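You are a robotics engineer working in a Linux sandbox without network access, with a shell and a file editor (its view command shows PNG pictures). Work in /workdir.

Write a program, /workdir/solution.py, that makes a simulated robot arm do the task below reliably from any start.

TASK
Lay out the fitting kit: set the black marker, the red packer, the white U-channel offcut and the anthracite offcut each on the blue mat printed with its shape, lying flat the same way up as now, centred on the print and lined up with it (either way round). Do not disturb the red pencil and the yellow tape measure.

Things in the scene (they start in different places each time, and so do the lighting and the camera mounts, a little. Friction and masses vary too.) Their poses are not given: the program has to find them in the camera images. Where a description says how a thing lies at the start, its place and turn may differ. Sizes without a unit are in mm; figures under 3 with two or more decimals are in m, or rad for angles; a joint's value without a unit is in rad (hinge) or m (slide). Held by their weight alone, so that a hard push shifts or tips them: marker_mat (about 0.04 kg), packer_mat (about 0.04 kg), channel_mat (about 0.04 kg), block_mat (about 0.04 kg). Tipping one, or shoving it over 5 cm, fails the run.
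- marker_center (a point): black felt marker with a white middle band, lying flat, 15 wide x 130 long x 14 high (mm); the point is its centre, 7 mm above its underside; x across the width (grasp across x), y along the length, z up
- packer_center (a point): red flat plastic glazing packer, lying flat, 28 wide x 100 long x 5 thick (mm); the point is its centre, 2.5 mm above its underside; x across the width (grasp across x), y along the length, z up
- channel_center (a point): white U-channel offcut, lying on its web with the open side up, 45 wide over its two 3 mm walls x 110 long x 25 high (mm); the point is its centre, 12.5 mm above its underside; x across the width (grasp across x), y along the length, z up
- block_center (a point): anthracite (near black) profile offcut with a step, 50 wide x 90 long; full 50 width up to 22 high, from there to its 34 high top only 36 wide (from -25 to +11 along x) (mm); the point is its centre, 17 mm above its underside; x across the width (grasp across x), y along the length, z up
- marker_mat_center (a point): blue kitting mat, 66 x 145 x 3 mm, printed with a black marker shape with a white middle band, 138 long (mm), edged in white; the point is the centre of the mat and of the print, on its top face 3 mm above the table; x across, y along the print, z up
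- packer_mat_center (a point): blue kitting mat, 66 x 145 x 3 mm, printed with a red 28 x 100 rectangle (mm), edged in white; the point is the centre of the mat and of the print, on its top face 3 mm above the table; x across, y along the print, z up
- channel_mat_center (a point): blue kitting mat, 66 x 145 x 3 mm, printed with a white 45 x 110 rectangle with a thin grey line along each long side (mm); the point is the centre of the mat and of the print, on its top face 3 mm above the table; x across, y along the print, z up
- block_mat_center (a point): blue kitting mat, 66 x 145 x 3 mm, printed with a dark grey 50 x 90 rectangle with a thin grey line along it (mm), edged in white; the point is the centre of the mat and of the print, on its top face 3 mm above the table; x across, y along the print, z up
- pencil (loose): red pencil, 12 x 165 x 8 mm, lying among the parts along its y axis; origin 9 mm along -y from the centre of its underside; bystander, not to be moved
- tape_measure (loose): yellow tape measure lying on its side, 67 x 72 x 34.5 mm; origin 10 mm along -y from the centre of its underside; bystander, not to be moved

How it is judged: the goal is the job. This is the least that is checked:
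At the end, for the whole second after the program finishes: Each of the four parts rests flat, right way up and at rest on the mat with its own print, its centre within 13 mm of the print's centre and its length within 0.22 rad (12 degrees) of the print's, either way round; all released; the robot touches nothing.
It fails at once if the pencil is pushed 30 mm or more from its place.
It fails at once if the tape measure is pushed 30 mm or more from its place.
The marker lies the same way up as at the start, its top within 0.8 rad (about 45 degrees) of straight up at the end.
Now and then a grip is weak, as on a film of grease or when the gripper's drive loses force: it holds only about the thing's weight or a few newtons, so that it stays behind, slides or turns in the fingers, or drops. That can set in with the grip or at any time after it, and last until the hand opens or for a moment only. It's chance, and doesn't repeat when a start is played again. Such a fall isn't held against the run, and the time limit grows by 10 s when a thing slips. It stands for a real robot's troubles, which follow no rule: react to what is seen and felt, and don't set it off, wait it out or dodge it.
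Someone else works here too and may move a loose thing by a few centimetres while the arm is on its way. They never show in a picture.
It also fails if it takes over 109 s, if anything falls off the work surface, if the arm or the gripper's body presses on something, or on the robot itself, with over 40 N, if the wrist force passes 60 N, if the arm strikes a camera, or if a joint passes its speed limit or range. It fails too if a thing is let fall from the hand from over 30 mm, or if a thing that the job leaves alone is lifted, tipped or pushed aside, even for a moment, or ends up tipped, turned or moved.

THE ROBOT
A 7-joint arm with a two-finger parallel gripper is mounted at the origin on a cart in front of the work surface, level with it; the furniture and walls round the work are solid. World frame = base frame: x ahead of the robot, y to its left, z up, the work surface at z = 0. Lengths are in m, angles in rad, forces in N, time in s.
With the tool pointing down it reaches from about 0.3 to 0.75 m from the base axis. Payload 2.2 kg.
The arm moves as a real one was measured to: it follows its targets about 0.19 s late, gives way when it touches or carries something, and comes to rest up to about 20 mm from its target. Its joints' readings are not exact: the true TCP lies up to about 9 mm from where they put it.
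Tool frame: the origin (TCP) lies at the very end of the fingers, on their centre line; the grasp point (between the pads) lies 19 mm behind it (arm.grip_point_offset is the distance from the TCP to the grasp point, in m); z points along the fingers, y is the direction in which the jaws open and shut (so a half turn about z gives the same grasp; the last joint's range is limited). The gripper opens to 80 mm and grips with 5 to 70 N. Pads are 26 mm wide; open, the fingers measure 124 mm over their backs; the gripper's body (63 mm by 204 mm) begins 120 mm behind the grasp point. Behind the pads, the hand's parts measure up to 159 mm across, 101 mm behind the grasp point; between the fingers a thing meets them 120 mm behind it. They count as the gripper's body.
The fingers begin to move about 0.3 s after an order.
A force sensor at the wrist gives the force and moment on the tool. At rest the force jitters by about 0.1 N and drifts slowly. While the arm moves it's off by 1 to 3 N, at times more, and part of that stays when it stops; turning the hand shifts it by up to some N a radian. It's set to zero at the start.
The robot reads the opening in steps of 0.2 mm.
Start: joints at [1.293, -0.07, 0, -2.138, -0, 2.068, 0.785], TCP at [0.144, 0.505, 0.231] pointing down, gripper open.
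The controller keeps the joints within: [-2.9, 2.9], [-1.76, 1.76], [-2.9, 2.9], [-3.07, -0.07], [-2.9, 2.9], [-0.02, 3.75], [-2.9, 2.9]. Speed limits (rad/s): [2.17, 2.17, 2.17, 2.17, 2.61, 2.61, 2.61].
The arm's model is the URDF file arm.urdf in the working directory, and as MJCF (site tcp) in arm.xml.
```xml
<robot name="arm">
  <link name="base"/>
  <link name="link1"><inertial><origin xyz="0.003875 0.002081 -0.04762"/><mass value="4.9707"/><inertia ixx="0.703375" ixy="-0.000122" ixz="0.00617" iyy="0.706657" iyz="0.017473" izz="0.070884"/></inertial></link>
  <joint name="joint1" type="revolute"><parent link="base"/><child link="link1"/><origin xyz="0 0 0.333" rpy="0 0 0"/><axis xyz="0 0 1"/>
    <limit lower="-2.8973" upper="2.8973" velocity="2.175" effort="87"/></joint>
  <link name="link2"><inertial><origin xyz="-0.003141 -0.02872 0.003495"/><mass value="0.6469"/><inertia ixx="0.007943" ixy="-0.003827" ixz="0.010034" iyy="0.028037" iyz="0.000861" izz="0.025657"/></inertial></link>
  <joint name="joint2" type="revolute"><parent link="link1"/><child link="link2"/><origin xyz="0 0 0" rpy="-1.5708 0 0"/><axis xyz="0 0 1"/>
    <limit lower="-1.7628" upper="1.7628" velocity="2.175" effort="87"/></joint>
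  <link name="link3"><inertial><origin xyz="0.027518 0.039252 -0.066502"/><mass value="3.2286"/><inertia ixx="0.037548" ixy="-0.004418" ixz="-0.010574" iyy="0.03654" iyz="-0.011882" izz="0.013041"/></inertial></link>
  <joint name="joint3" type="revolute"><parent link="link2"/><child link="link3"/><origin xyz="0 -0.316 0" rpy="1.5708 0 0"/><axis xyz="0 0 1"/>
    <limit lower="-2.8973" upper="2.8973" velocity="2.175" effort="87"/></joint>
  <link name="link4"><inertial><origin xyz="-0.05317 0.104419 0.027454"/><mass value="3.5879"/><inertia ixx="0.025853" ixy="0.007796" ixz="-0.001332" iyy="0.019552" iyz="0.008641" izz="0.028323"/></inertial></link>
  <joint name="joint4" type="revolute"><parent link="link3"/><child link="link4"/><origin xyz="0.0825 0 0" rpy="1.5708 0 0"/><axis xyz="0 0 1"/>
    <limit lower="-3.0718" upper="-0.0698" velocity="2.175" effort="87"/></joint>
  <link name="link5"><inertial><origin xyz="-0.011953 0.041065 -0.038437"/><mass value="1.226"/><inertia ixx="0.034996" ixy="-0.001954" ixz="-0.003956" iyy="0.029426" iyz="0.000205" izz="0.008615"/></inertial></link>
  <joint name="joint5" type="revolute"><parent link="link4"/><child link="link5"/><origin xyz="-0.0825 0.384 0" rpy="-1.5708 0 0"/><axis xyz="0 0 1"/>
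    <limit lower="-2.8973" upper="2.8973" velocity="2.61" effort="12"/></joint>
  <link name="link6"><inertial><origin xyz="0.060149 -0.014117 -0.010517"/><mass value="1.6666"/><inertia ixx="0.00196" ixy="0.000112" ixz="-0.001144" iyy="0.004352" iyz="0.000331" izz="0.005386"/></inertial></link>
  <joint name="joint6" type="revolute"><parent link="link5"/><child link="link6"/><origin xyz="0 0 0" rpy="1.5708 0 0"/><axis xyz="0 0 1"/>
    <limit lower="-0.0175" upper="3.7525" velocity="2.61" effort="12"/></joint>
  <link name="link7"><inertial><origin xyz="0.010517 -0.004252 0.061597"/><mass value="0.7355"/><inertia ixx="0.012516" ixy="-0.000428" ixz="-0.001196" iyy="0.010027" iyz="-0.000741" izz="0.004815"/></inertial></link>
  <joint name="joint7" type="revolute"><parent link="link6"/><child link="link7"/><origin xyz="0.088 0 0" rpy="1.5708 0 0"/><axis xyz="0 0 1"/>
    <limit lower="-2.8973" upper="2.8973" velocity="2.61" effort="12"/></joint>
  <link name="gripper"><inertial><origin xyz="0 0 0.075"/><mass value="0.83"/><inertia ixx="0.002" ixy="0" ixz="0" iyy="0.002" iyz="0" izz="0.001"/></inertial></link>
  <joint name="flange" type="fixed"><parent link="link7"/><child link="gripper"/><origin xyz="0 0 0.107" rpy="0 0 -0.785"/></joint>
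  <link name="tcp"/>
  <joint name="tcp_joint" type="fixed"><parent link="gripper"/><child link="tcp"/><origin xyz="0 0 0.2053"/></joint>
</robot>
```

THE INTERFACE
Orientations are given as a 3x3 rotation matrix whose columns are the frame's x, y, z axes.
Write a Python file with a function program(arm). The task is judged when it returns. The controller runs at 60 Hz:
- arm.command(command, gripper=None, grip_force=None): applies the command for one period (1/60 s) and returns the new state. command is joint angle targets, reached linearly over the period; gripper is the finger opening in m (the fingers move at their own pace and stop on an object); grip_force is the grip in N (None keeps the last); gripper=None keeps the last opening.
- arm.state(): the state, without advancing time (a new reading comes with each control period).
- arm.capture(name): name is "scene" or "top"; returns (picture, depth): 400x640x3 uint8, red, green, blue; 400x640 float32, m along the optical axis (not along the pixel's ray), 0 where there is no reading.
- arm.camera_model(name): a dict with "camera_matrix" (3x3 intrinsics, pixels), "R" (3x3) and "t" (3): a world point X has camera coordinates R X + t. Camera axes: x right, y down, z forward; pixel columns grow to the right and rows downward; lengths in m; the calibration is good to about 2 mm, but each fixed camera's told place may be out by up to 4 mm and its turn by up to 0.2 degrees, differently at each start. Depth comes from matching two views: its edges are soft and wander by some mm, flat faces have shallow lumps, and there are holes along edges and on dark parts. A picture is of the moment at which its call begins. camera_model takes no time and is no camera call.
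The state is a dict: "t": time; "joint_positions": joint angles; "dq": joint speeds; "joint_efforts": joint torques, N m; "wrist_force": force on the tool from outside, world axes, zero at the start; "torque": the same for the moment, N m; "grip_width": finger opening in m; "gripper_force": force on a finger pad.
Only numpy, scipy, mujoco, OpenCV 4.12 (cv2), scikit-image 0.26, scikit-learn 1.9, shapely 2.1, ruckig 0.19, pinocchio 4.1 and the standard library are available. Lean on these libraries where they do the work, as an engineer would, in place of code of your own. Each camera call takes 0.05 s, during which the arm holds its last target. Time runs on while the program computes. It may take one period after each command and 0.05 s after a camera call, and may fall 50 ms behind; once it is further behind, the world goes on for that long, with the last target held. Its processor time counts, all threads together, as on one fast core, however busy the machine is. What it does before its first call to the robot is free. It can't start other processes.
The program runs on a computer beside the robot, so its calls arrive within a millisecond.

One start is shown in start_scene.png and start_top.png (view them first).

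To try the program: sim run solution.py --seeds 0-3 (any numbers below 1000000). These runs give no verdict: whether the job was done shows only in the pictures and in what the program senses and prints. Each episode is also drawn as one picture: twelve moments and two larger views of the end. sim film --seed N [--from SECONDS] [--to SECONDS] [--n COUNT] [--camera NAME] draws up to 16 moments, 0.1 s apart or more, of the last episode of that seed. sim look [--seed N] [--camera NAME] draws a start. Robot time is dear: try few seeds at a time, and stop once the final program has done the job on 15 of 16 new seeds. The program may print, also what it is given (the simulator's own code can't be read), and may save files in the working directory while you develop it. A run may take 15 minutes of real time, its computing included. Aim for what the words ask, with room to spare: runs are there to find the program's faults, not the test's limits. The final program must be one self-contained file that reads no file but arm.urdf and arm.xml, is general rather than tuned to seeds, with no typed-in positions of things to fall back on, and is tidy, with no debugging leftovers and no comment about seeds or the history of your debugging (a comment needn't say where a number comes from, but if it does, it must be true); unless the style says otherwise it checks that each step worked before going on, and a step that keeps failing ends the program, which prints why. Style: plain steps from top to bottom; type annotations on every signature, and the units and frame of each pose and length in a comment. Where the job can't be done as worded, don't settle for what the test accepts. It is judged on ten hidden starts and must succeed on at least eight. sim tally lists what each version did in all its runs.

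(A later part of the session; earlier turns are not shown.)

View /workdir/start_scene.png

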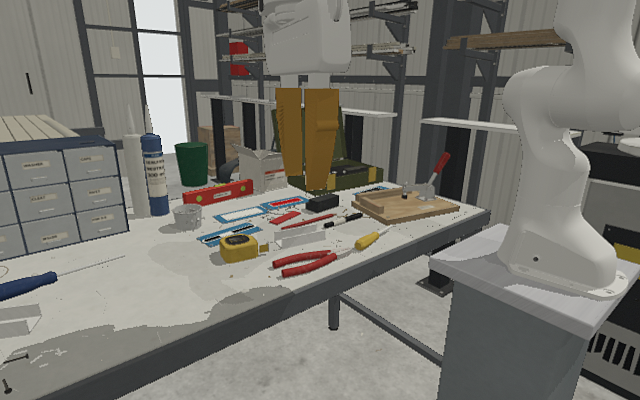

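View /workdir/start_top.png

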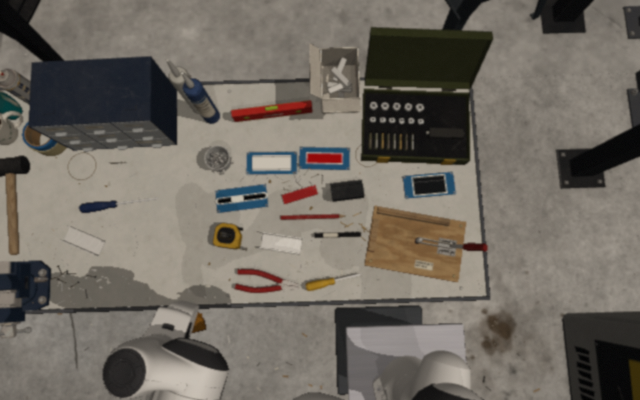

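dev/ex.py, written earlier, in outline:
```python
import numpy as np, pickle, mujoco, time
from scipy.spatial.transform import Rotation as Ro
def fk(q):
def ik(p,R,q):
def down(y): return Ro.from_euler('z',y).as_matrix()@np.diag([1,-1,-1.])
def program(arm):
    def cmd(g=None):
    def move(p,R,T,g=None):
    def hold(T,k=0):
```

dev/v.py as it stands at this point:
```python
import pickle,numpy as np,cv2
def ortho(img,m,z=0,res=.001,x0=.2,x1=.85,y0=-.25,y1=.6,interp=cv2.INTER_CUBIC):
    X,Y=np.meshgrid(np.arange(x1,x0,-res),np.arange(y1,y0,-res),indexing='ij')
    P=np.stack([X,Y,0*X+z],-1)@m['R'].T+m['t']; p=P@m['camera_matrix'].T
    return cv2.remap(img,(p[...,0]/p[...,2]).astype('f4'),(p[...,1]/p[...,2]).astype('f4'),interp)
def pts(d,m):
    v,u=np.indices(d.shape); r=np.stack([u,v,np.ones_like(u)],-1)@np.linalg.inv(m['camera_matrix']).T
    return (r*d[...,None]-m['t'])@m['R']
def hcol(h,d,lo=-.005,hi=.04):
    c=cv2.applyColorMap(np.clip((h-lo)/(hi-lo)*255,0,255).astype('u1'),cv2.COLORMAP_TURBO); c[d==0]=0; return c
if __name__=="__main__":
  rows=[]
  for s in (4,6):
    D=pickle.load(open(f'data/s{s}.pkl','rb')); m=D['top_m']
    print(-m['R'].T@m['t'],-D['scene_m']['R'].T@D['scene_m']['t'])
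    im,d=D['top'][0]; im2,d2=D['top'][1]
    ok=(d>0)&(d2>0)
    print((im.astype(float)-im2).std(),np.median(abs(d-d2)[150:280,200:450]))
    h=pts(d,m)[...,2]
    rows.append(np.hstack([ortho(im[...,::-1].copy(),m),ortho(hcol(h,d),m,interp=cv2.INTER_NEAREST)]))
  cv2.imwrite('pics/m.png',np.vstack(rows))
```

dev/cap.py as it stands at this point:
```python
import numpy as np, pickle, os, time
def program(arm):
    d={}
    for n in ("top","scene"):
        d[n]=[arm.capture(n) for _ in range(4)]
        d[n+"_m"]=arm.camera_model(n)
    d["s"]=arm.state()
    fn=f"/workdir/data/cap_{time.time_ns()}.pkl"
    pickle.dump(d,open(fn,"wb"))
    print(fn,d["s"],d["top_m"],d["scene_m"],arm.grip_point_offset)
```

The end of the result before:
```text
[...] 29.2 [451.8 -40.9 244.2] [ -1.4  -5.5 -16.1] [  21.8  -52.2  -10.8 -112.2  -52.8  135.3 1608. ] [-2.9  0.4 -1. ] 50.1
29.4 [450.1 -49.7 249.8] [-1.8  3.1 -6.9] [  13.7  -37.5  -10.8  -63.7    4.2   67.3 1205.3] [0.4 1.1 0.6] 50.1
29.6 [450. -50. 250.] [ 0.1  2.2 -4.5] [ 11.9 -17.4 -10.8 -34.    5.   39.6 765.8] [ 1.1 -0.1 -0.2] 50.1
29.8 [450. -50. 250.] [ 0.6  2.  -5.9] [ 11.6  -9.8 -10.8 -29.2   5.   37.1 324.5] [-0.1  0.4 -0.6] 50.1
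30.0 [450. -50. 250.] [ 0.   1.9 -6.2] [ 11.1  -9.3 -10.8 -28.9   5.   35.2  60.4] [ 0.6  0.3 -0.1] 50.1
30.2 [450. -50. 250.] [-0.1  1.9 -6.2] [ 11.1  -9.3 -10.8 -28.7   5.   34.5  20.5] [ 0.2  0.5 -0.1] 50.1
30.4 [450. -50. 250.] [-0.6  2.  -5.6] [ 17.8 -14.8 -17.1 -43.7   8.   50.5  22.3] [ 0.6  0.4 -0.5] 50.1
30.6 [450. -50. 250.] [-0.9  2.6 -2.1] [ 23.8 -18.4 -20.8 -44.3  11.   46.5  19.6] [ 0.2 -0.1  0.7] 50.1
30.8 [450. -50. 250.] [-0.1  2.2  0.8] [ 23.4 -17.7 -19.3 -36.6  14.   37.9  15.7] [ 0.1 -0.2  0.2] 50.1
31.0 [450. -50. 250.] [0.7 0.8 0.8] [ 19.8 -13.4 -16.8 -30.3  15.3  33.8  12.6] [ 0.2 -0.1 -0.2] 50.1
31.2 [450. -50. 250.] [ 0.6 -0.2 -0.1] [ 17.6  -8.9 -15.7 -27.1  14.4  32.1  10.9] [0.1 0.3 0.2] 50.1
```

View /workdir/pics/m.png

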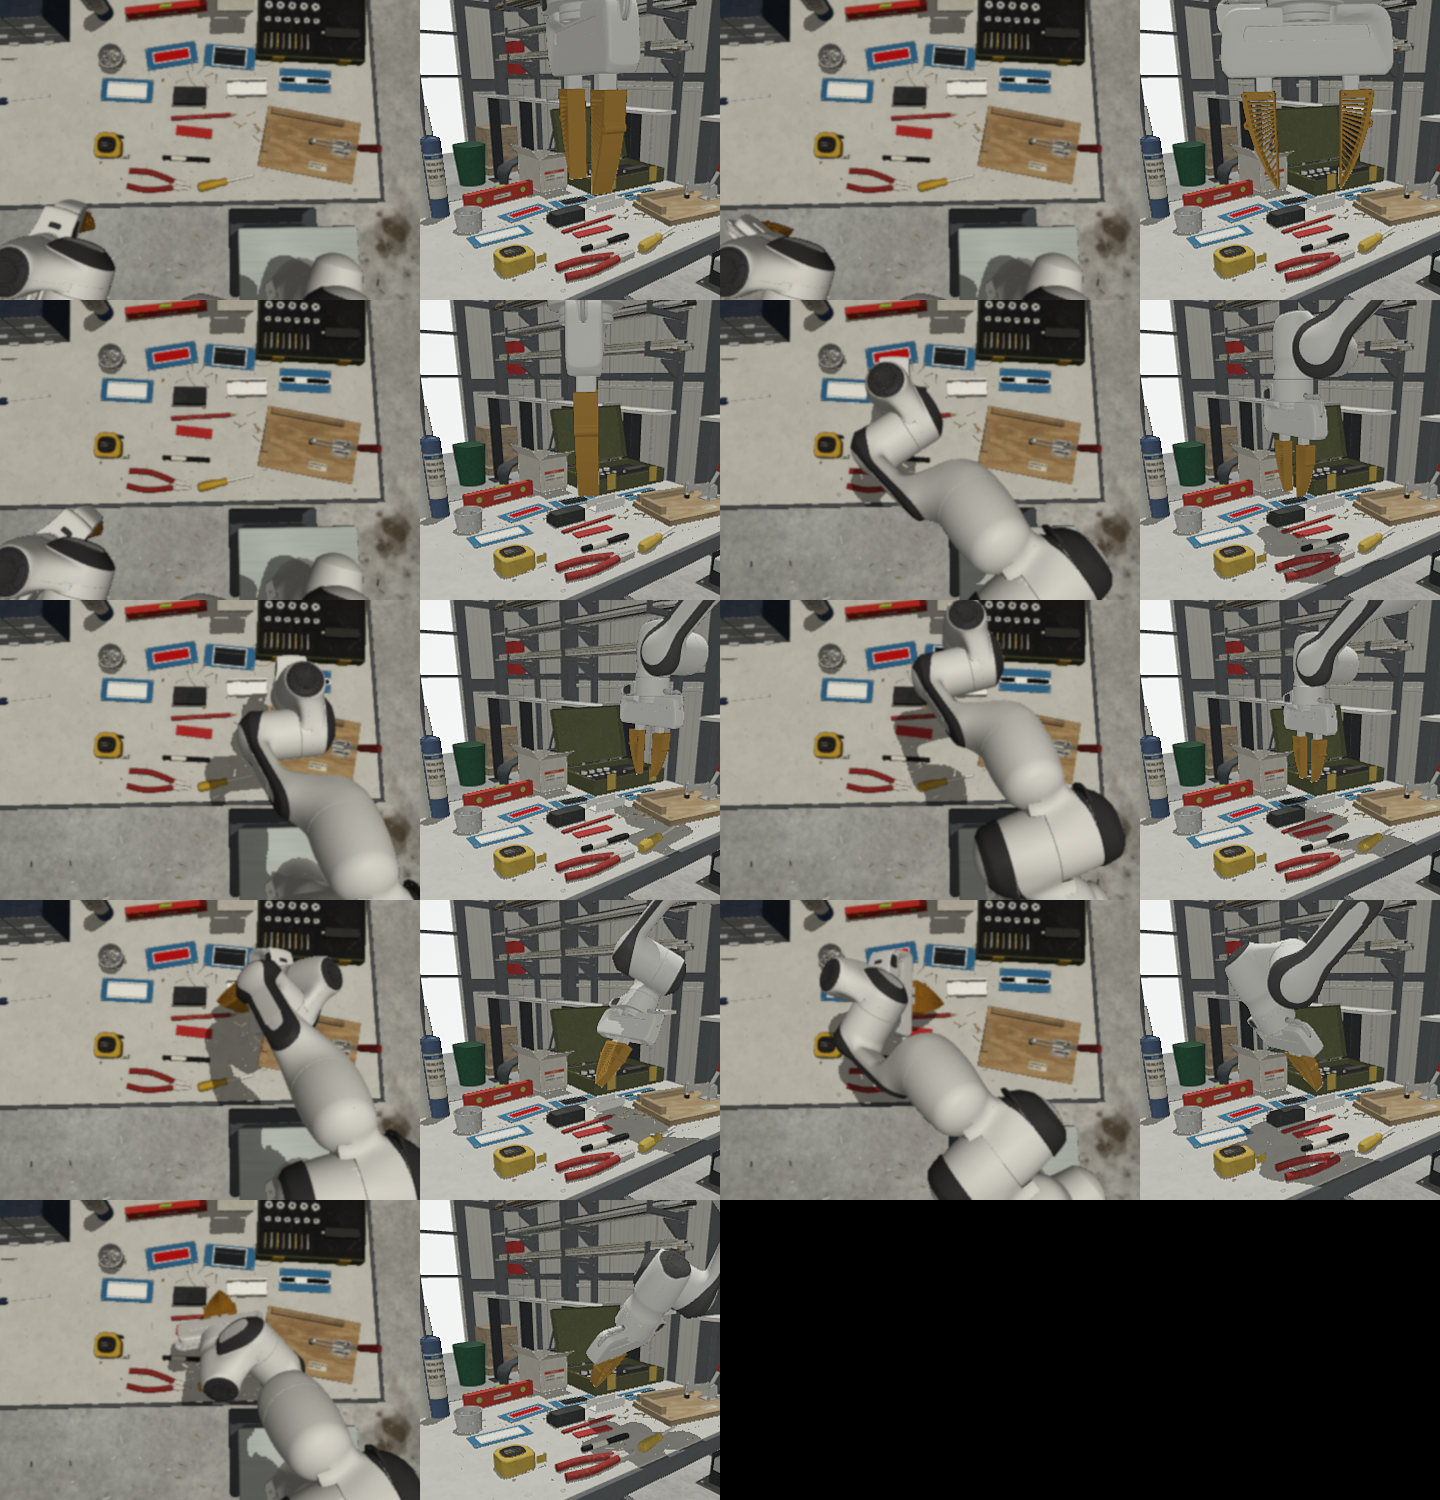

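```bash
cd /workdir; rm data/ex.pkl; python3 -c "import matplotlib; print(matplotlib.__version__)"; cat > dev/b.py <<'E'
import sys; sys.path.insert(0,'dev')
from ex import *; import cv2; from v import *
np.set_printoptions(precision=1,suppress=True,linewidth=200)
D=pickle.load(open('data/ex1.pkl','rb')); m=D['scene_m']
tiles=[]
for k,c in enumerate(D['C']):
    im,d=c['scene'][0]; P=pts(d,m); p,R,_=fk(c['s']['joint_positions'])
    hsv=cv2.cvtColor(im,cv2.COLOR_RGB2HSV); T=(P-p)@R
    ok=(hsv[...,0]>10)&(hsv[...,0]<25)&(hsv[...,1]>150)&(d>0)&(np.linalg.norm(T-[0,0,-.06],axis=-1)<.11)
    print(k,ok.sum(),np.median(hsv[ok],0),c['s']['grip_width'])
    t=T[ok]*1e3
    cv=np.full((420,720,3),255,'u1')
    for g in range(-80,81,10): cv2.line(cv,(270+g*3,0),(270+g*3,420),(220,)*3 if g else (0,0,255))
    for g in range(-20,21,10): cv2.line(cv,(630+g*3,0),(630+g*3,420),(220,)*3 if g else (0,0,255))
    for g in range(-120,1,10): cv2.line(cv,(0,390+g*3),(720,390+g*3),(220,)*3 if g else (0,0,255))
    for x,y,z in t: cv2.circle(cv,(int(270+3*y),int(390+3*z)),1,(0,0,0),-1); cv2.circle(cv,(int(630+3*x),int(390+3*z)),1,(0,0,0),-1)
    tiles.append(cv)
c=D['C'][1]; a=cv2.resize(c['scene'][0][0][80:200,230:436,::-1],(720,420),interpolation=cv2.INTER_NEAREST)
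c=D['C'][4]; d=c['scene'][0][1]; b=cv2.resize(hcol(pts(d,m)[...,2],d)[150:290,180:420],(720,420),interpolation=cv2.INTER_NEAREST)
tiles=tiles[:6]+[a,b]
cv2.imwrite('pics/m.png',np.vstack([np.hstack(tiles[i:i+2]) for i in range(0,8,2)]))
E
python3 dev/b.py
```

View /workdir/pics/m.png

```text
0 4855 [ 19. 169. 121.] 0.080445
1 2263 [ 19. 171. 124.] 0.080445
2 2220 [ 19. 169. 123.] 0.080445
3 1408 [ 19. 170. 117.] 0.050065
4 972 [ 19. 170. 118.] 0.050065
5 913 [ 19. 170. 118.] 0.050065
6 879 [ 19. 169. 121.] 0.000465
7 618 [ 19. 170. 113.] 0.000465
8 457 [ 19. 171. 111.] 0.000465
Traceback (most recent call last):
  File "<string>", line 1, in <module>
    import matplotlib; print(matplotlib.__version__)
    ^^^^^^^^^^^^^^^^^
ModuleNotFoundError: No module named 'matplotlib'
```

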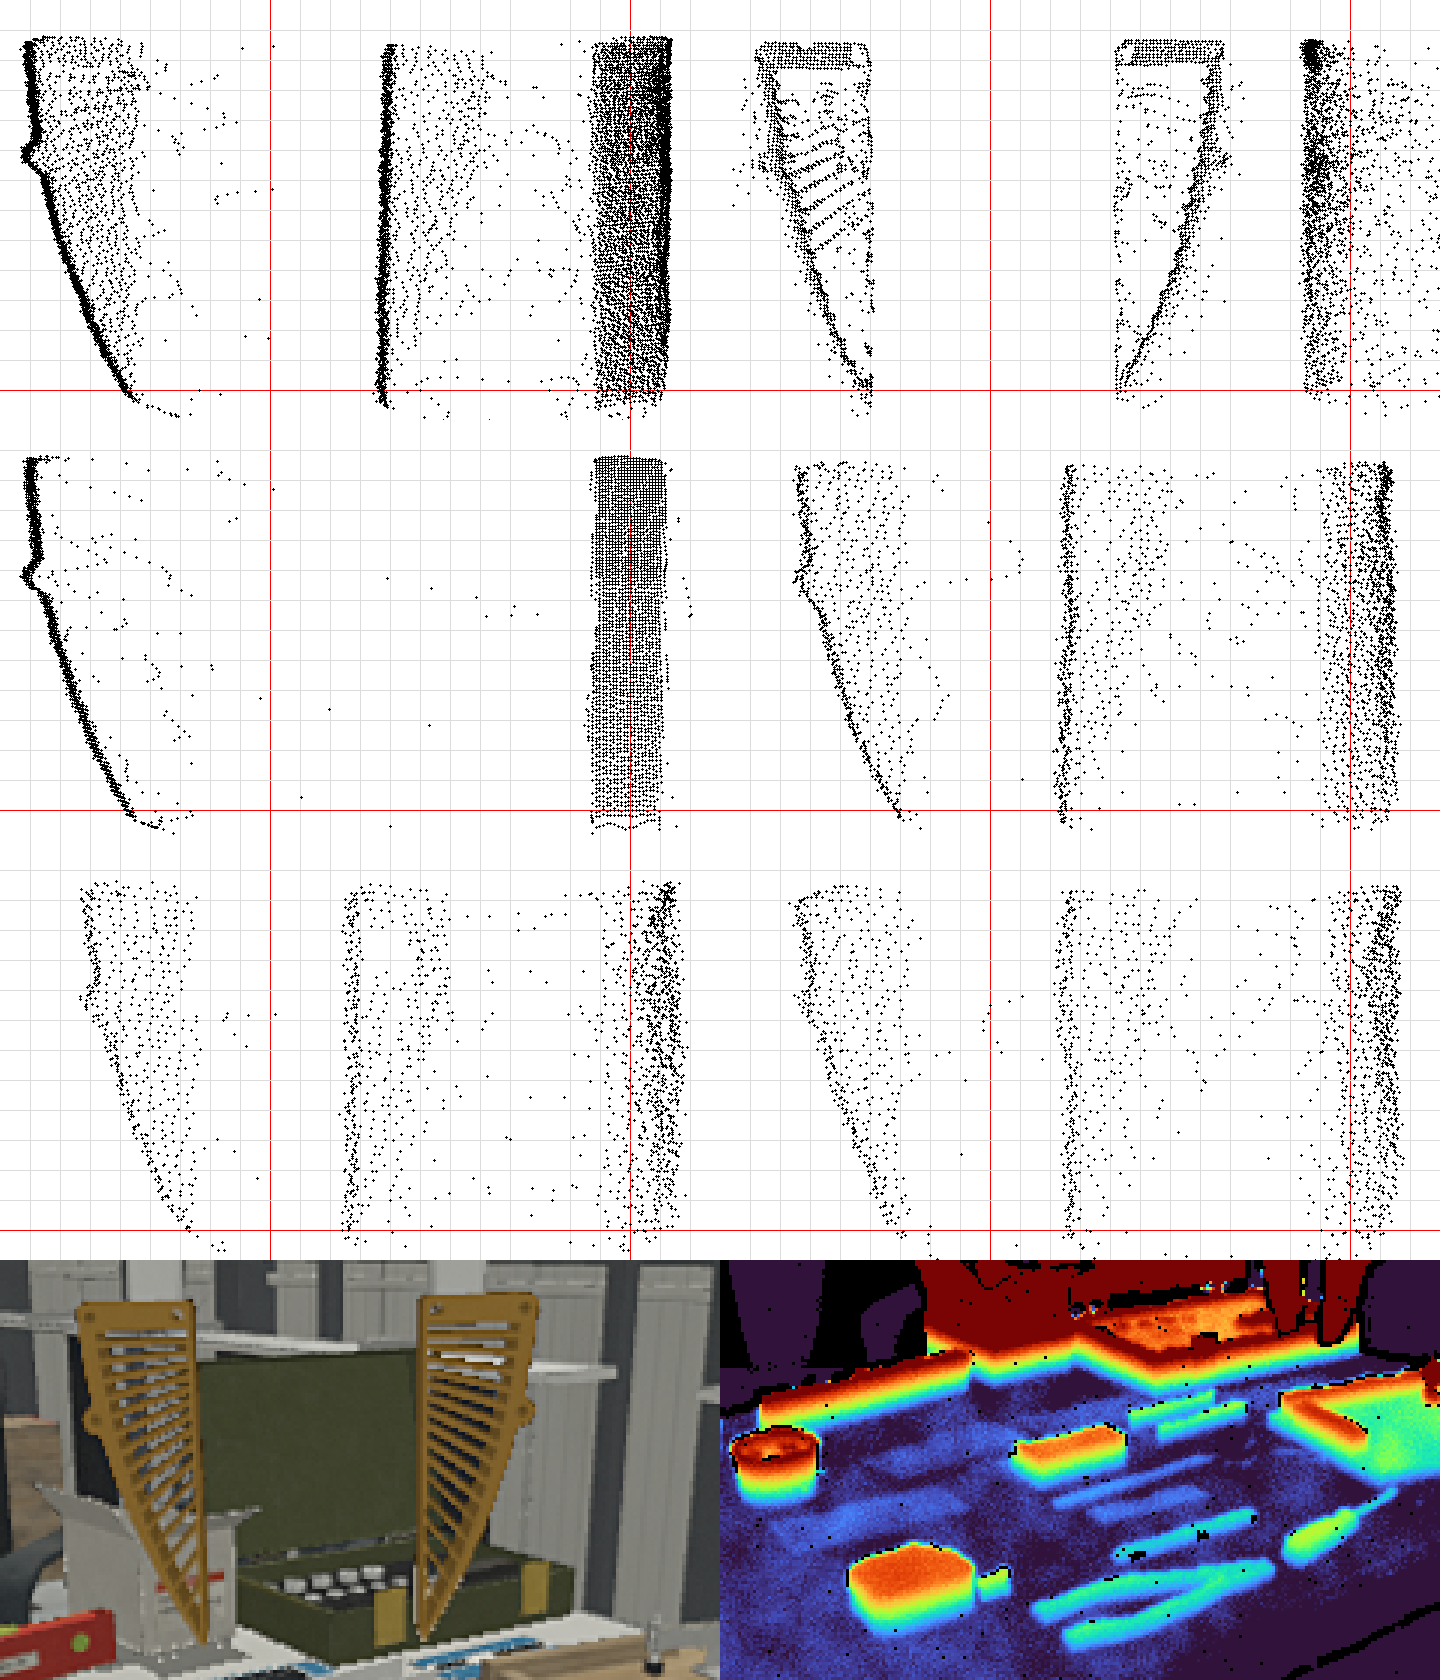

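```bash
cd /workdir; cat > dev/c.py <<'E'
import sys; sys.path.insert(0,'dev')
from ex import *; import cv2; from v import *
np.set_printoptions(precision=2,suppress=True,linewidth=200)
D=pickle.load(open('data/ex1.pkl','rb')); m=D['scene_m']
c=D['C'][0]; im,d=c['scene'][0]; p,R,_=fk(c['s']['joint_positions']); T=(pts(d,m)-p)@R*1e3
hsv=cv2.cvtColor(im,cv2.COLOR_RGB2HSV); t=T[(hsv[...,0]>10)&(hsv[...,0]<25)&(hsv[...,1]>150)&(abs(T[...,0]+2)<6)&(abs(T[...,1])<90)]
for z in range(2,-120,-8):
    s=t[abs(t[:,2]-z)<2]; a=np.median(s[s[:,1]<0,1]); b=np.median(s[s[:,1]>0,1]); print(z,round(a,1),round(b,1),round(b-a-80.4,1))
L=D['L'][:1350]
qc=np.array([l[0]+l[1] for l in L]); q=np.array([l[2]['joint_positions'] for l in L]); dq=np.array([l[2]['dq'] for l in L]); tau=np.array([l[2]['joint_efforts'] for l in L])
Js=[];G=[]
for a,b in zip(q,dq):
    Js.append(fk(a)[2]); Dt.qvel[:]=b; mujoco.mj_forward(M,Dt); G.append(Dt.qfrc_bias.copy())
Js=np.array(Js); y=tau-np.array(G)
for dl in range(0,8):
    e=np.roll(qc,dl,0)-q; cols=[]
    for v in (e,-dq):
        for j in range(7): c=np.zeros_like(v); c[:,j]=v[:,j]; cols.append(c)
        for sl in (slice(0,3),slice(3,6)): cols.append(np.einsum('nij,nik,nk->nj',Js[:,sl],Js[:,sl],v))
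    A=np.stack(cols,-1)[280:1100].reshape(-1,18); x,res,*_=np.linalg.lstsq(A,y[280:1100].ravel(),rcond=None); print(dl,np.sqrt(res/len(A)),x)
h=lambda k,i,n:(pts(D['C'][k][n][i][1],D[n+'_m'])[...,2],D['C'][k][n][i][1])
z=lambda a:cv2.resize(a,(720,420),interpolation=cv2.INTER_NEAREST)
a,da=h(4,0,'scene');b,db=h(4,1,'scene');c,dc=h(5,0,'scene')
r1=np.hstack([z(hcol(a-b,da*db,-.006,.006)[150:290,180:420]),z(hcol(a-c,da*dc,-.006,.006)[150:290,180:420])])
H=[h(k,i,'top') for k in range(3) for i in range(2)]; n=sum((d>0)*1 for _,d in H); mean=sum(x*(d>0) for x,d in H)/np.maximum(n,1)
r2=np.hstack([z(hcol(mean,n,-.005,.02)[130:280,190:447]),z(hcol(mean,n,0,.2)[30:300,80:543])])
print(np.percentile(mean[45:110,305:355],[50,90,99]))
cv2.imwrite('pics/m.png',np.vstack([r1,r2]))
E
python3 dev/c.py
```

View /workdir/pics/m.png

```text
2 -46.7 37.3 3.7
-6 -51.6 37.4 8.6
-14 -56.1 37.5 13.2
-22 -59.7 37.3 16.6
-30 -62.1 37.2 18.9
-38 -65.4 37.6 22.6
-46 -68.7 37.8 26.1
-54 -71.2 37.6 28.4
-62 -73.4 38.5 31.5
-70 -75.0 37.8 32.4
-78 -81.2 38.7 39.4
-86 -78.2 38.8 36.5
-94 -78.6 38.7 36.8
-102 -79.7 38.6 37.9
-110 -80.8 39.0 39.4
-118 -74.5 nan nan
0 [0.35] [ 39.09  51.24  22.71  17.53  20.42  26.47  12.37 199.03   2.57   6.01  12.01 -52.58   3.95   3.01   4.05   1.88  34.89   0.71]
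1 [0.32] [ 44.94  52.1   25.5   20.11  24.83  27.01  14.16 213.82   2.59   6.51  11.6  -50.61   4.56   3.45   3.76   2.    33.97   0.71]
2 [0.3] [ 50.78  52.62  28.22  22.76  29.24  27.36  15.84 228.01   2.71   6.82  11.07 -48.93   5.1    3.74   3.4    2.05  32.48   0.72]
3 [0.28] [ 56.15  52.85  30.77  25.35  32.95  27.5   17.22 240.82   2.97   6.86  10.45 -47.52   5.52   3.78   2.97   2.    30.33   0.73]
4 [0.28] [ 60.59  52.86  33.05  27.73  35.26  27.44  18.19 251.44   3.36   6.6    9.75 -46.38   5.77   3.52   2.49   1.85  27.49   0.75]
5 [0.29] [ 63.47  52.69  34.65  29.58  35.92  27.15  18.68 259.04   3.82   5.99   9.01 -45.8    5.79   3.     1.96   1.61  24.03   0.74]
6 [0.31] [ 64.64  52.42  35.55  30.76  35.22  26.7   18.74 263.46   4.28   5.11   8.23 -45.77   5.57   2.33   1.4    1.32  20.08   0.71]
7 [0.34] [ 64.54  52.12  36.21  31.35  33.76  26.22  18.54 265.33   4.71   4.07   7.43 -45.76   5.17   1.62   0.85   1.    15.83   0.66]
[0.06 0.13 0.14]
numpy/_core/fromnumeric.py:3860: RuntimeWarning: Mean of empty slice.
  return _methods._mean(a, axis=axis, dtype=dtype,
numpy/_core/_methods.py:144: RuntimeWarning: invalid value encountered in scalar divide
  ret = ret.dtype.type(ret / rcount)
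```

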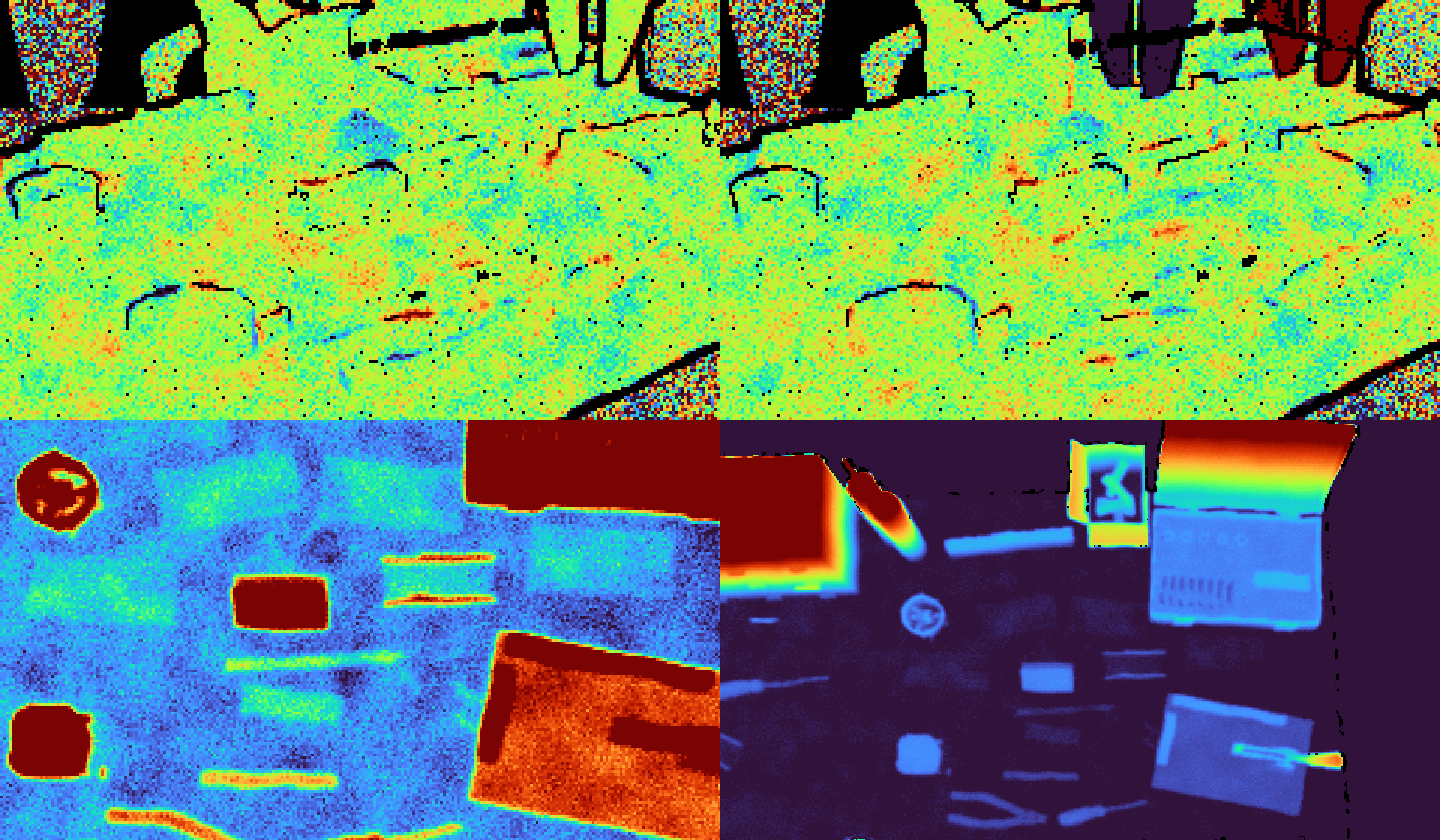

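```bash
cd /workdir; for s in $(seq 8 37); do sim look --seed $s --camera top >/dev/null; done; python3 -c "
import cv2,numpy as np
im=[cv2.putText(cv2.imread(f'pics/look_{i}.png')[85:315,150:490].copy(),str(i),(5,220),0,.7,(0,0,255),2) for i in range(8,38)]
cv2.imwrite('pics/m.png',np.vstack([np.hstack(im[i:i+5]) for i in range(0,30,5)]))"; rm pics/look_*
```

View /workdir/pics/m.png

```text
[ WARN:0@0.196] global loadsave.cpp:275 findDecoder imread_('pics/look_37.png'): can't open/read file: check file path/integrity
Traceback (most recent call last):
  File "<string>", line 3, in <module>
    im=[cv2.putText(cv2.imread(f'pics/look_{i}.png')[85:315,150:490].copy(),str(i),(5,220),0,.7,(0,0,255),2) for i in range(8,38)]
                    ~~~~~~~~~~~~~~~~~~~~~~~~~~~~~~~~^^^^^^^^^^^^^^^^
TypeError: 'NoneType' object is not subscriptable
```

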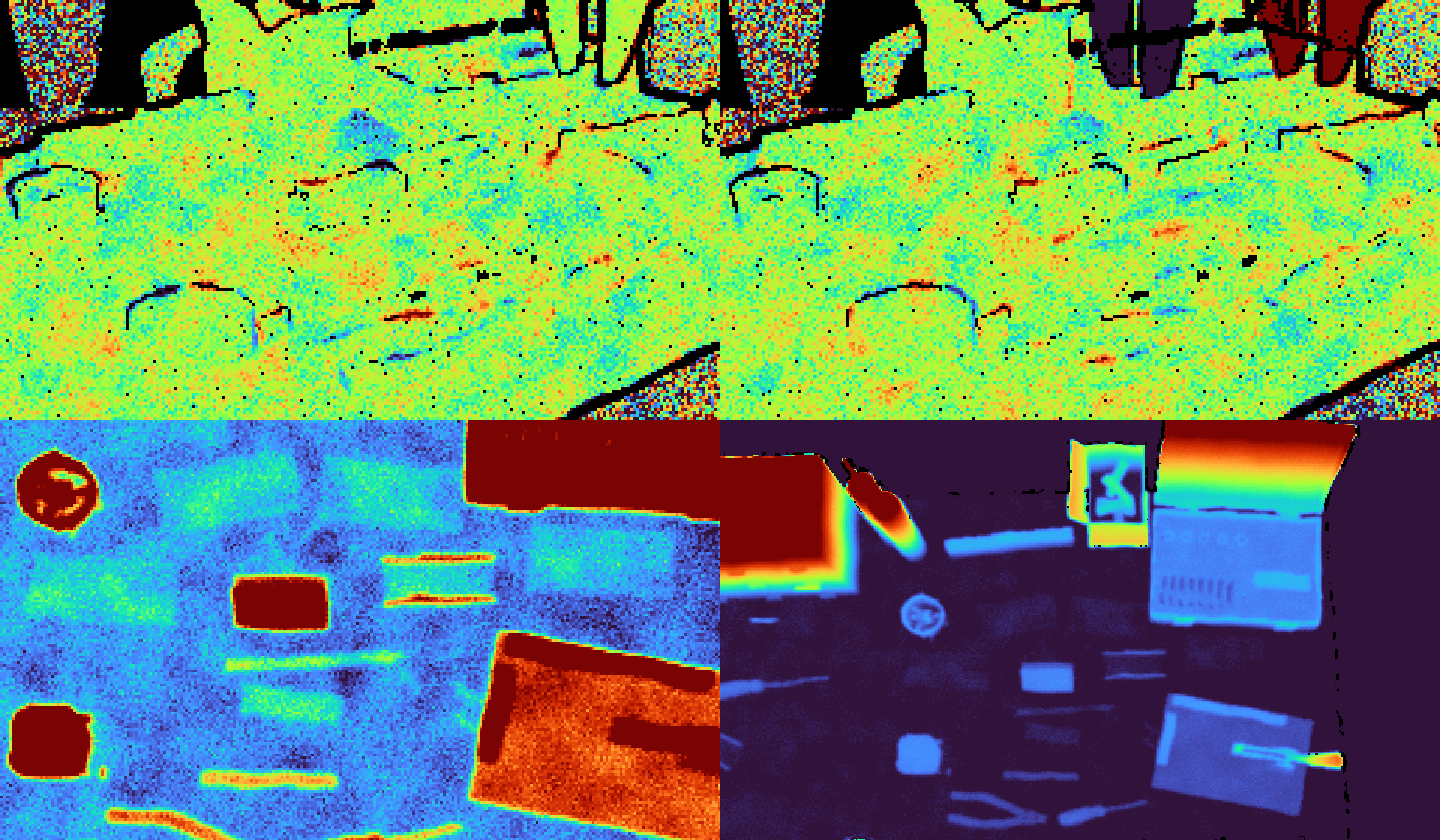

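```bash
cd /workdir; time sim look --seed 37 --camera top; sim look --seed 8 --camera top; ls pics
```

```text
picture: /workdir/pics/look_37.png
picture: /workdir/pics/look_38.png
film_9_1.png
look_37.png
look_38.png
m.png

real	0m0.281s
user	0m0.024s
sys	0m0.004s
```

```bash
cd /workdir; for s in $(seq 8 37); do f=$(sim look --seed $s --camera top | cut -d' ' -f2); mv $f data/top$s.png; done; python3 -c "
import cv2,numpy as np
im=[cv2.putText(cv2.imread(f'data/top{i}.png')[85:315,150:490].copy(),str(i),(5,220),0,.7,(0,0,255),2) for i in range(8,38)]
cv2.imwrite('pics/m.png',np.vstack([np.hstack(im[i:i+5]) for i in range(0,30,5)]))"
```

View /workdir/pics/m.png

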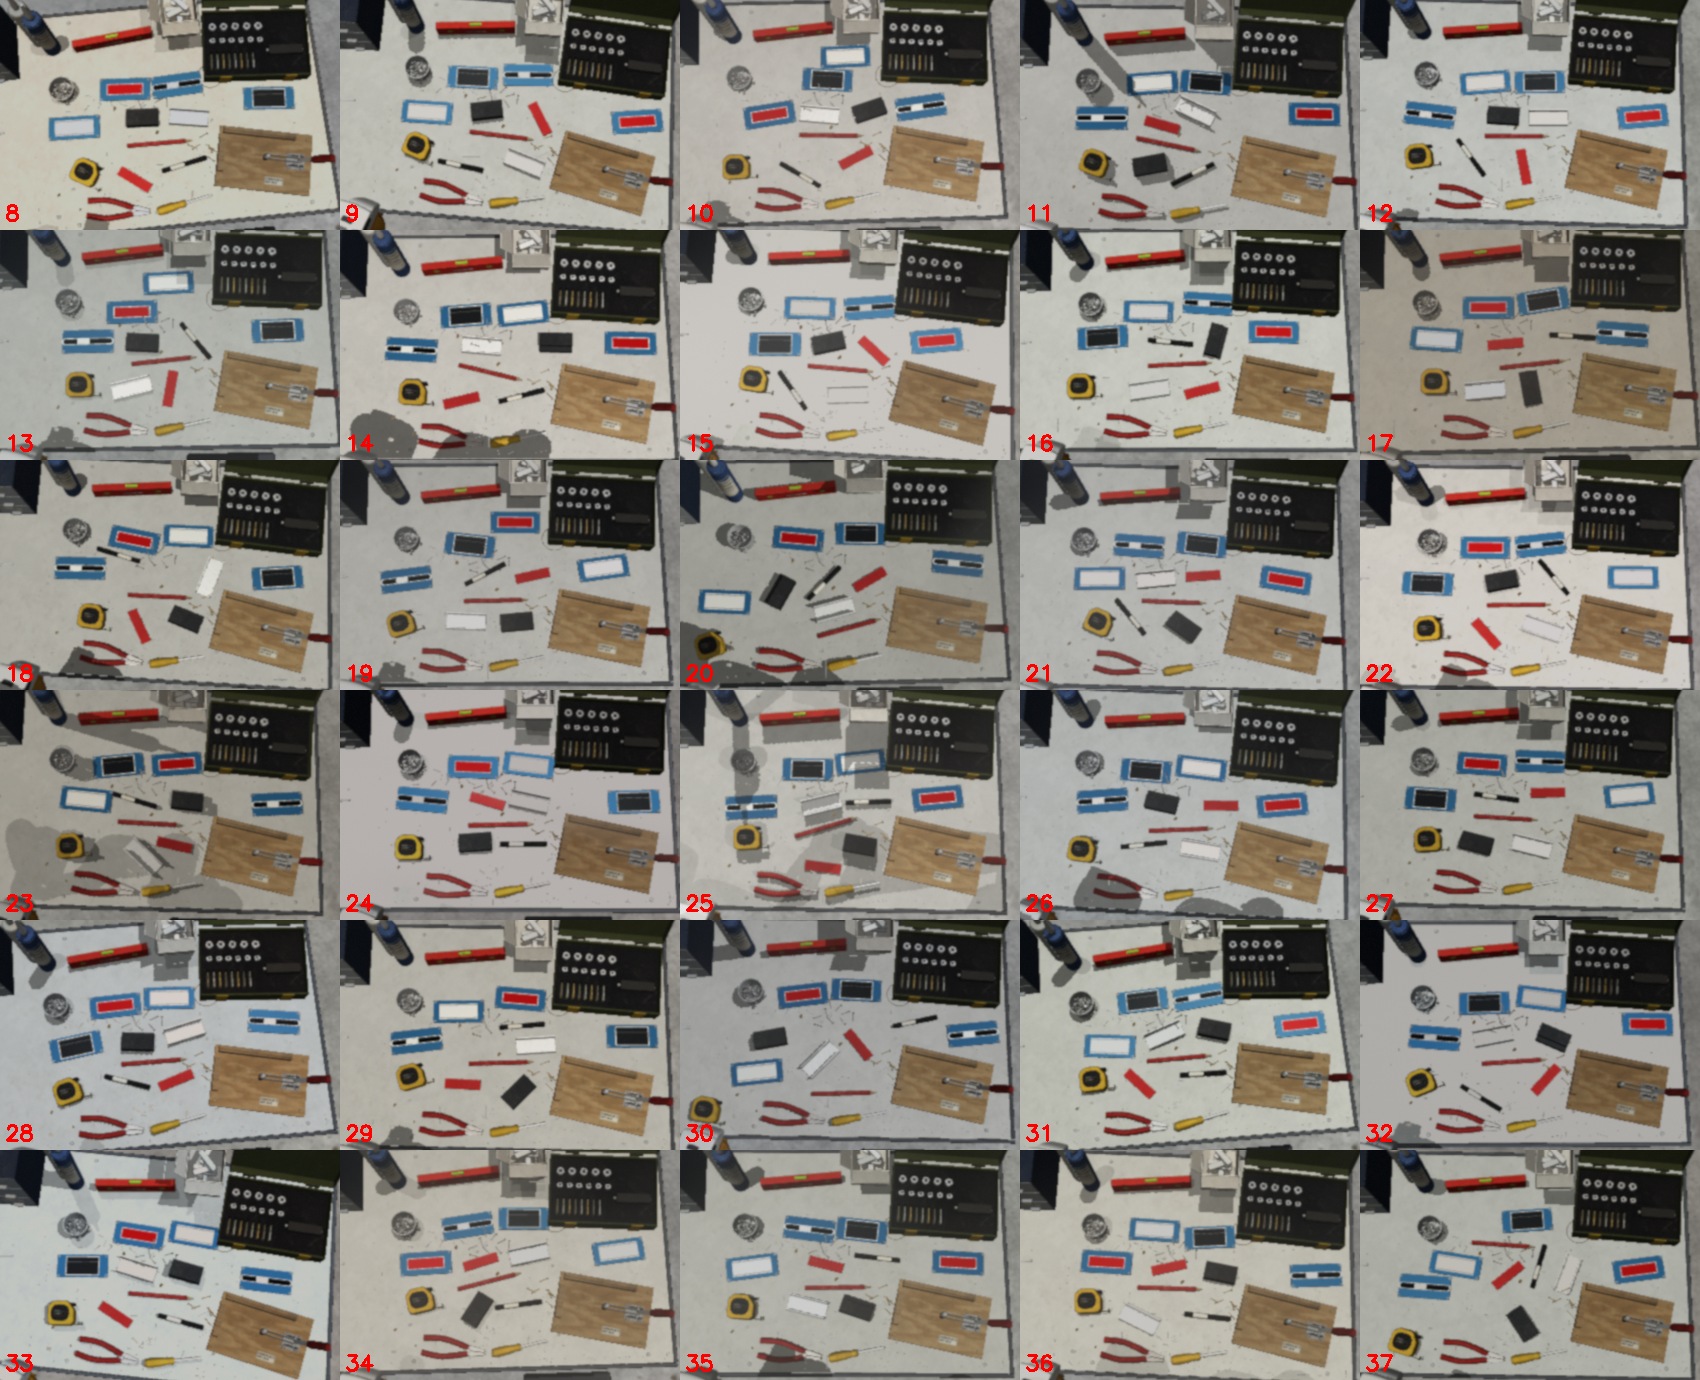

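```bash
cd /workdir; sed -i 's/print(fn.*/print(fn)/' dev/cap.py; for s in 13 17 18 20 23 25 37; do f=$(sim run dev/cap.py --seeds $s | grep -o '/workdir/data/cap.*pkl'); mv $f data/s$s.pkl; done
cat > dev/plant.py <<'E'
import sys; sys.path.insert(0,'dev')
from ex import *
from scipy.optimize import least_squares
class Plant:
    def __init__(s,x,q0,dl=3):
        s.m=mujoco.MjModel.from_xml_path('arm.xml'); s.m.opt.gravity[:]=0; s.m.opt.timestep=1/240; s.m.opt.integrator=3
        s.K=x[:7]; s.m.dof_damping[:]=x[7:14]; s.m.dof_frictionloss[:]=x[14:21]; s.Kx=np.repeat(x[21:23],3); s.Dx=np.repeat(x[23:25],3); s.b=np.zeros(7); s.b[1]=x[25]
        s.m.dof_solimp[:,:2]=.999
        s.d=mujoco.MjData(s.m); s.d.qpos[:]=q0; mujoco.mj_forward(s.m,s.d); s.Q=[q0.copy()]*(dl+1); s.J=np.zeros((6,7))
    def step(s,c):
        s.Q=s.Q+[c.copy()]; a=s.Q.pop(0); b=s.Q[0]; J=s.J
        for k in range(4):
            mujoco.mj_jacSite(s.m,s.d,J[:3],J[3:],0); e=a+(b-a)*(k+1)/4-s.d.qpos
            s.d.qfrc_applied[:]=s.K*e+J.T@(s.Kx*(J@e)-s.Dx*(J@s.d.qvel))+s.b; mujoco.mj_step(s.m,s.d)
        return s.d.qpos.copy(),s.d.qvel.copy()
if __name__=='__main__':
    np.set_printoptions(precision=2,suppress=True,linewidth=200)
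    L=pickle.load(open('data/ex1.pkl','rb'))['L'][264:1130]
    qc=np.array([l[0]+l[1] for l in L]); q=np.array([l[2]['joint_positions'] for l in L])
    x0=np.array([50,50,35,25,33,27,15,7,10,5,5.5,3.8,3,2,1.2,1.2,1,1,.6,.7,.3,240,3,30,.7,.6])
    best=1e9
    for dl in (0,1,2,3):
        def f(u):
            P=Plant(x0*np.exp(u),q[0],dl); return np.r_[((np.array([P.step(c)[0] for c in qc])-q)*1e3).ravel(),u*8]
        r=least_squares(f,np.zeros(26)+.01,diff_step=None,jac=lambda u:(lambda f0:np.array([(f(u+.02*e)-f0)/.02 for e in np.eye(26)]).T)(f(u)),max_nfev=14)
        print(dl,r.fun.std(),x0*np.exp(r.x))
        if r.cost<best: best=r.cost; pickle.dump((x0*np.exp(r.x),dl),open('data/plant.pkl','wb'))
E
time python3 dev/plant.py
```

```text
0 3.6912802012058137 [64.82 28.93 61.06 20.87  8.81  5.07  1.49 10.78  6.65  5.27  5.18  1.41  0.12  0.21  0.84  0.86  1.48  0.37  0.2   0.26  0.07 68.23  2.94 13.53  0.64  0.45]
1 3.286197660506106 [80.14 34.65 48.66 25.48 12.34  7.39  2.15 13.19  7.8  20.34  5.93  1.83  0.3   0.22  0.93  0.95  0.78  0.5   0.27  0.35  0.12 64.3   4.76  8.75  1.04  0.55]
2 3.052736126367404 [84.61 38.4  37.35 37.06 16.69 10.64  3.36 12.58  8.35 32.83  7.97  2.24  0.5   0.35  1.    1.    0.51  0.77  0.34  0.45  0.15 85.97  5.24 10.8   1.06  0.69]
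3 2.757231689702684 [ 77.14  37.42  29.69  59.47  25.67  15.36   5.39  10.31   7.92  20.22  11.89   3.04   0.56   0.52   0.96   1.04   0.51   1.2    0.48   0.66   0.22 144.68   7.61  17.37   1.42   0.84]

real	1m18.473s
user	1m32.172s
sys	0m0.287s
```

```bash
cd /workdir; cat > dev/tune.py <<'E'
import sys; sys.path.insert(0,'dev')
from plant import *
import itertools
np.set_printoptions(precision=1,suppress=True,linewidth=200)
plants=[pickle.load(open('data/plant.pkl','rb')),(np.array([80.14,34.65,48.66,25.48,12.34,7.39,2.15,13.19,7.8,20.34,5.93,1.83,0.3,0.22,0.93,0.95,0.78,0.5,0.27,0.35,0.12,64.3,4.76,8.75,1.04,0.55]),1),
(np.array([50,50,35,25,33,27,15,7,10,5,5.5,3.8,3,2,1.2,1.2,1,1,.6,.7,.3,240,3,30,.7,.6]),3)]
q=np.array([1.293,-.07,0,-2.138,0,2.068,.785]); q0=q.copy(); ref=[];marks=[]
for p,y,T in [([.45,.2,.06],1.3,1.5),([.45,.2,.06],1.3,.3),([.45,.2,.06],1.3,.3),([.455,.196,.06],1.3,.3),([.455,.196,.06],1.3,.3),([.455,.196,.0],1.3,1),([.455,.196,.0],1.3,.4),([.455,.196,.06],1.3,.6),([.6,.3,.06],1.6,1.1),([.6,.3,.06],1.6,.4)]:
    a,b,_=fk(q); w=Ro.from_matrix(down(y)@b.T).as_rotvec()
    for u in np.linspace(0,1,int(T*60)):
        s=u**3*(10-15*u+6*u*u); q=ik(a+(np.array(p)-a)*s,Ro.from_rotvec(w*s).as_matrix()@b,q); ref.append(q)
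    marks.append(len(ref)-1)
F=np.array([.012,.02,.015,.02,.015,.028,.02])
for kp,ki,kd,ff in [(0,3,0,0),(1,5,.05,0),(1,5,.05,1),(1.5,6,.1,0),(1.5,6,.1,.7),(2,8,.1,0),(2,10,.2,0),(2,10,.15,.7),(3,12,.2,0),(3,12,.3,0)]:
  for x,dl in plants:
    P=Plant(x,q0,dl); q,dq=q0,0*q0; I=0*q0; E=[]; H=[q0]*5; f=0*q0
    for r in ref:
        H=H[1:]+[r]; e=H[1]-q; v=(H[4]-H[3])*60; vd=(H[1]-H[0])*60
        f=np.clip(f+(H[4]-H[3])*5,-F,F)
        I=np.clip(I+ki/60*np.clip(e,-.01,.01),-.05,.05)
        q,dq=P.step(r+.14*v+kp*e+kd*(vd-dq)+I+ff*f); E.append((fk(q)[0]-fk(H[1])[0])*1e3)
    E=np.array(E); n=np.linalg.norm(E,axis=1)
    print((kp,ki,kd,ff),n[marks],'max',n.max().round(1),'desc',abs(E[marks[4]:marks[5],:2]).max().round(1))
E
python3 dev/tune.py
```

```text
(0, 3, 0, 0) [26.   9.8  3.9  9.1  7.8 13.6 13.4  9.   5.6  7.4] max 31.0 desc 8.6
(0, 3, 0, 0) [28.1 15.8  4.   8.1  8.2  8.9 12.2 14.5  7.5  8.9] max 29.4 desc 7.9
(0, 3, 0, 0) [16.6  4.4  3.1  6.6  4.8 14.7 10.9  6.9 11.9 10.4] max 23.2 desc 8.1
(1, 5, 0.05, 0) [ 9.9  4.3  4.5  4.2  2.4 10.1  2.8 11.6  6.8  2.7] max 19.2 desc 4.8
(1, 5, 0.05, 0) [12.8  3.2  3.3  5.4  3.4 10.7  4.6  6.5  4.6  4.8] max 18.1 desc 5.5
(1, 5, 0.05, 0) [ 5.9  2.5  2.3  5.   1.4  4.3  2.5 11.5  6.2  3.1] max 15.5 desc 2.5
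(1, 5, 0.05, 1) [ 9.3  6.4  5.5  5.   3.4  8.1  2.2 25.8  7.4  4.6] max 30.8 desc 6.5
(1, 5, 0.05, 1) [10.9  5.7  4.3  6.   4.2 11.2  3.1 19.2  5.1  5.7] max 28.5 desc 7.0
(1, 5, 0.05, 1) [ 8.1  5.1  3.   5.8  3.9  4.2  1.3 22.4  6.2  4. ] max 23.7 desc 6.2
(1.5, 6, 0.1, 0) [ 6.   3.9  3.9  3.1  2.4  6.3  1.6 14.8  5.5  2.1] max 17.0 desc 3.6
(1.5, 6, 0.1, 0) [9.1 2.6 2.6 4.4 3.3 8.5 2.8 9.6 5.1 3.3] max 15.6 desc 3.9
(1.5, 6, 0.1, 0) [ 4.3  1.8  1.5  4.   1.3  3.   1.8 11.2  5.1  2.6] max 13.9 desc 2.0
(1.5, 6, 0.1, 0.7) [ 6.1  4.9  4.   3.3  2.   6.2  0.6 22.4  6.1  4. ] max 23.6 desc 4.8
(1.5, 6, 0.1, 0.7) [ 8.   3.7  3.1  4.5  3.   9.2  1.5 16.7  6.   4.4] max 21.7 desc 5.3
(1.5, 6, 0.1, 0.7) [ 5.2  3.4  2.4  4.2  2.2  3.4  1.4 16.9  4.8  4. ] max 17.0 desc 3.5
(2, 8, 0.1, 0) [ 3.   4.6  3.   1.3  2.9  4.6  0.8 17.6  4.4  2. ] max 18.5 desc 2.7
(2, 8, 0.1, 0) [ 6.3  3.3  2.8  3.5  2.2  8.2  1.5 12.9  6.7  1.8] max 16.4 desc 3.8
(2, 8, 0.1, 0) [ 2.5  1.5  1.5  3.2  1.7  1.9  1.4 12.2  4.7  2.4] max 13.4 desc 1.7
(2, 10, 0.2, 0) [528.1 340.1 804.1 561.6 437.4 823.  157.4 161.2 145.8 785.3] max 1206.4 desc 588.3
(2, 10, 0.2, 0) [ 5.9  3.5  3.6  2.8  1.9  7.5  1.4 10.2  7.1  3.5] max 14.3 desc 3.1
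(2, 10, 0.2, 0) [ 199.2  362.9  707.3 1029.2  852.1  851.7  759.4 1365.   974.9  383.6] max 1705.3 desc 1138.8
(2, 10, 0.15, 0.7) [ 20.5  71.5  36.5 559.7 677.5 540.9 401.7 450.7 576.8 391.6] max 799.2 desc 347.5
(2, 10, 0.15, 0.7) [ 5.3  4.2  3.3  3.4  1.7  8.1  2.1 15.3  8.8  4. ] max 17.4 desc 4.6
(2, 10, 0.15, 0.7) [ 3.4  2.7  1.8  2.9  3.2  1.8  1.2 13.7  4.7  2.9] max 14.9 desc 3.0
(3, 12, 0.2, 0) [ 451.1  986.4  702.   652.2 1187.6  403.8  535.3  593.6  360.1 1394.5] max 1639.0 desc 1417.3
(3, 12, 0.2, 0) [ 2.7  2.9  2.2  1.9  1.4  4.2  0.7 12.3  6.   1.2] max 12.7 desc 2.1
(3, 12, 0.2, 0) [ 231.7  822.   590.7 1333.3  919.   798.   892.6  873.8  976.8  484.4] max 1555.4 desc 1284.2
(3, 12, 0.3, 0) [1305.1  687.6  802.2  776.8  778.3 1086.6  881.3  814.2  768.1 1229.6] max 1571.3 desc 987.8
(3, 12, 0.3, 0) [3.4 2.3 2.4 1.9 1.6 4.2 0.9 9.4 5.7 1.9] max 12.5 desc 1.8
(3, 12, 0.3, 0) [ 294.6 1216.8  779.6 1394.7  567.9  935.2  499.8  690.5  952.9  937.1] max 1545.2 desc 904.1
WARNING: Nan, Inf or huge value in QACC at DOF 0. The simulation is unstable. Time = 4.4292.

WARNING: Nan, Inf or huge value in QACC at DOF 0. The simulation is unstable. Time = 5.0792.

WARNING: Nan, Inf or huge value in QACC at DOF 0. The simulation is unstable. Time = 1.8042.

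WARNING: Nan, Inf or huge value in QACC at DOF 3. The simulation is unstable. Time = 1.5375.
```

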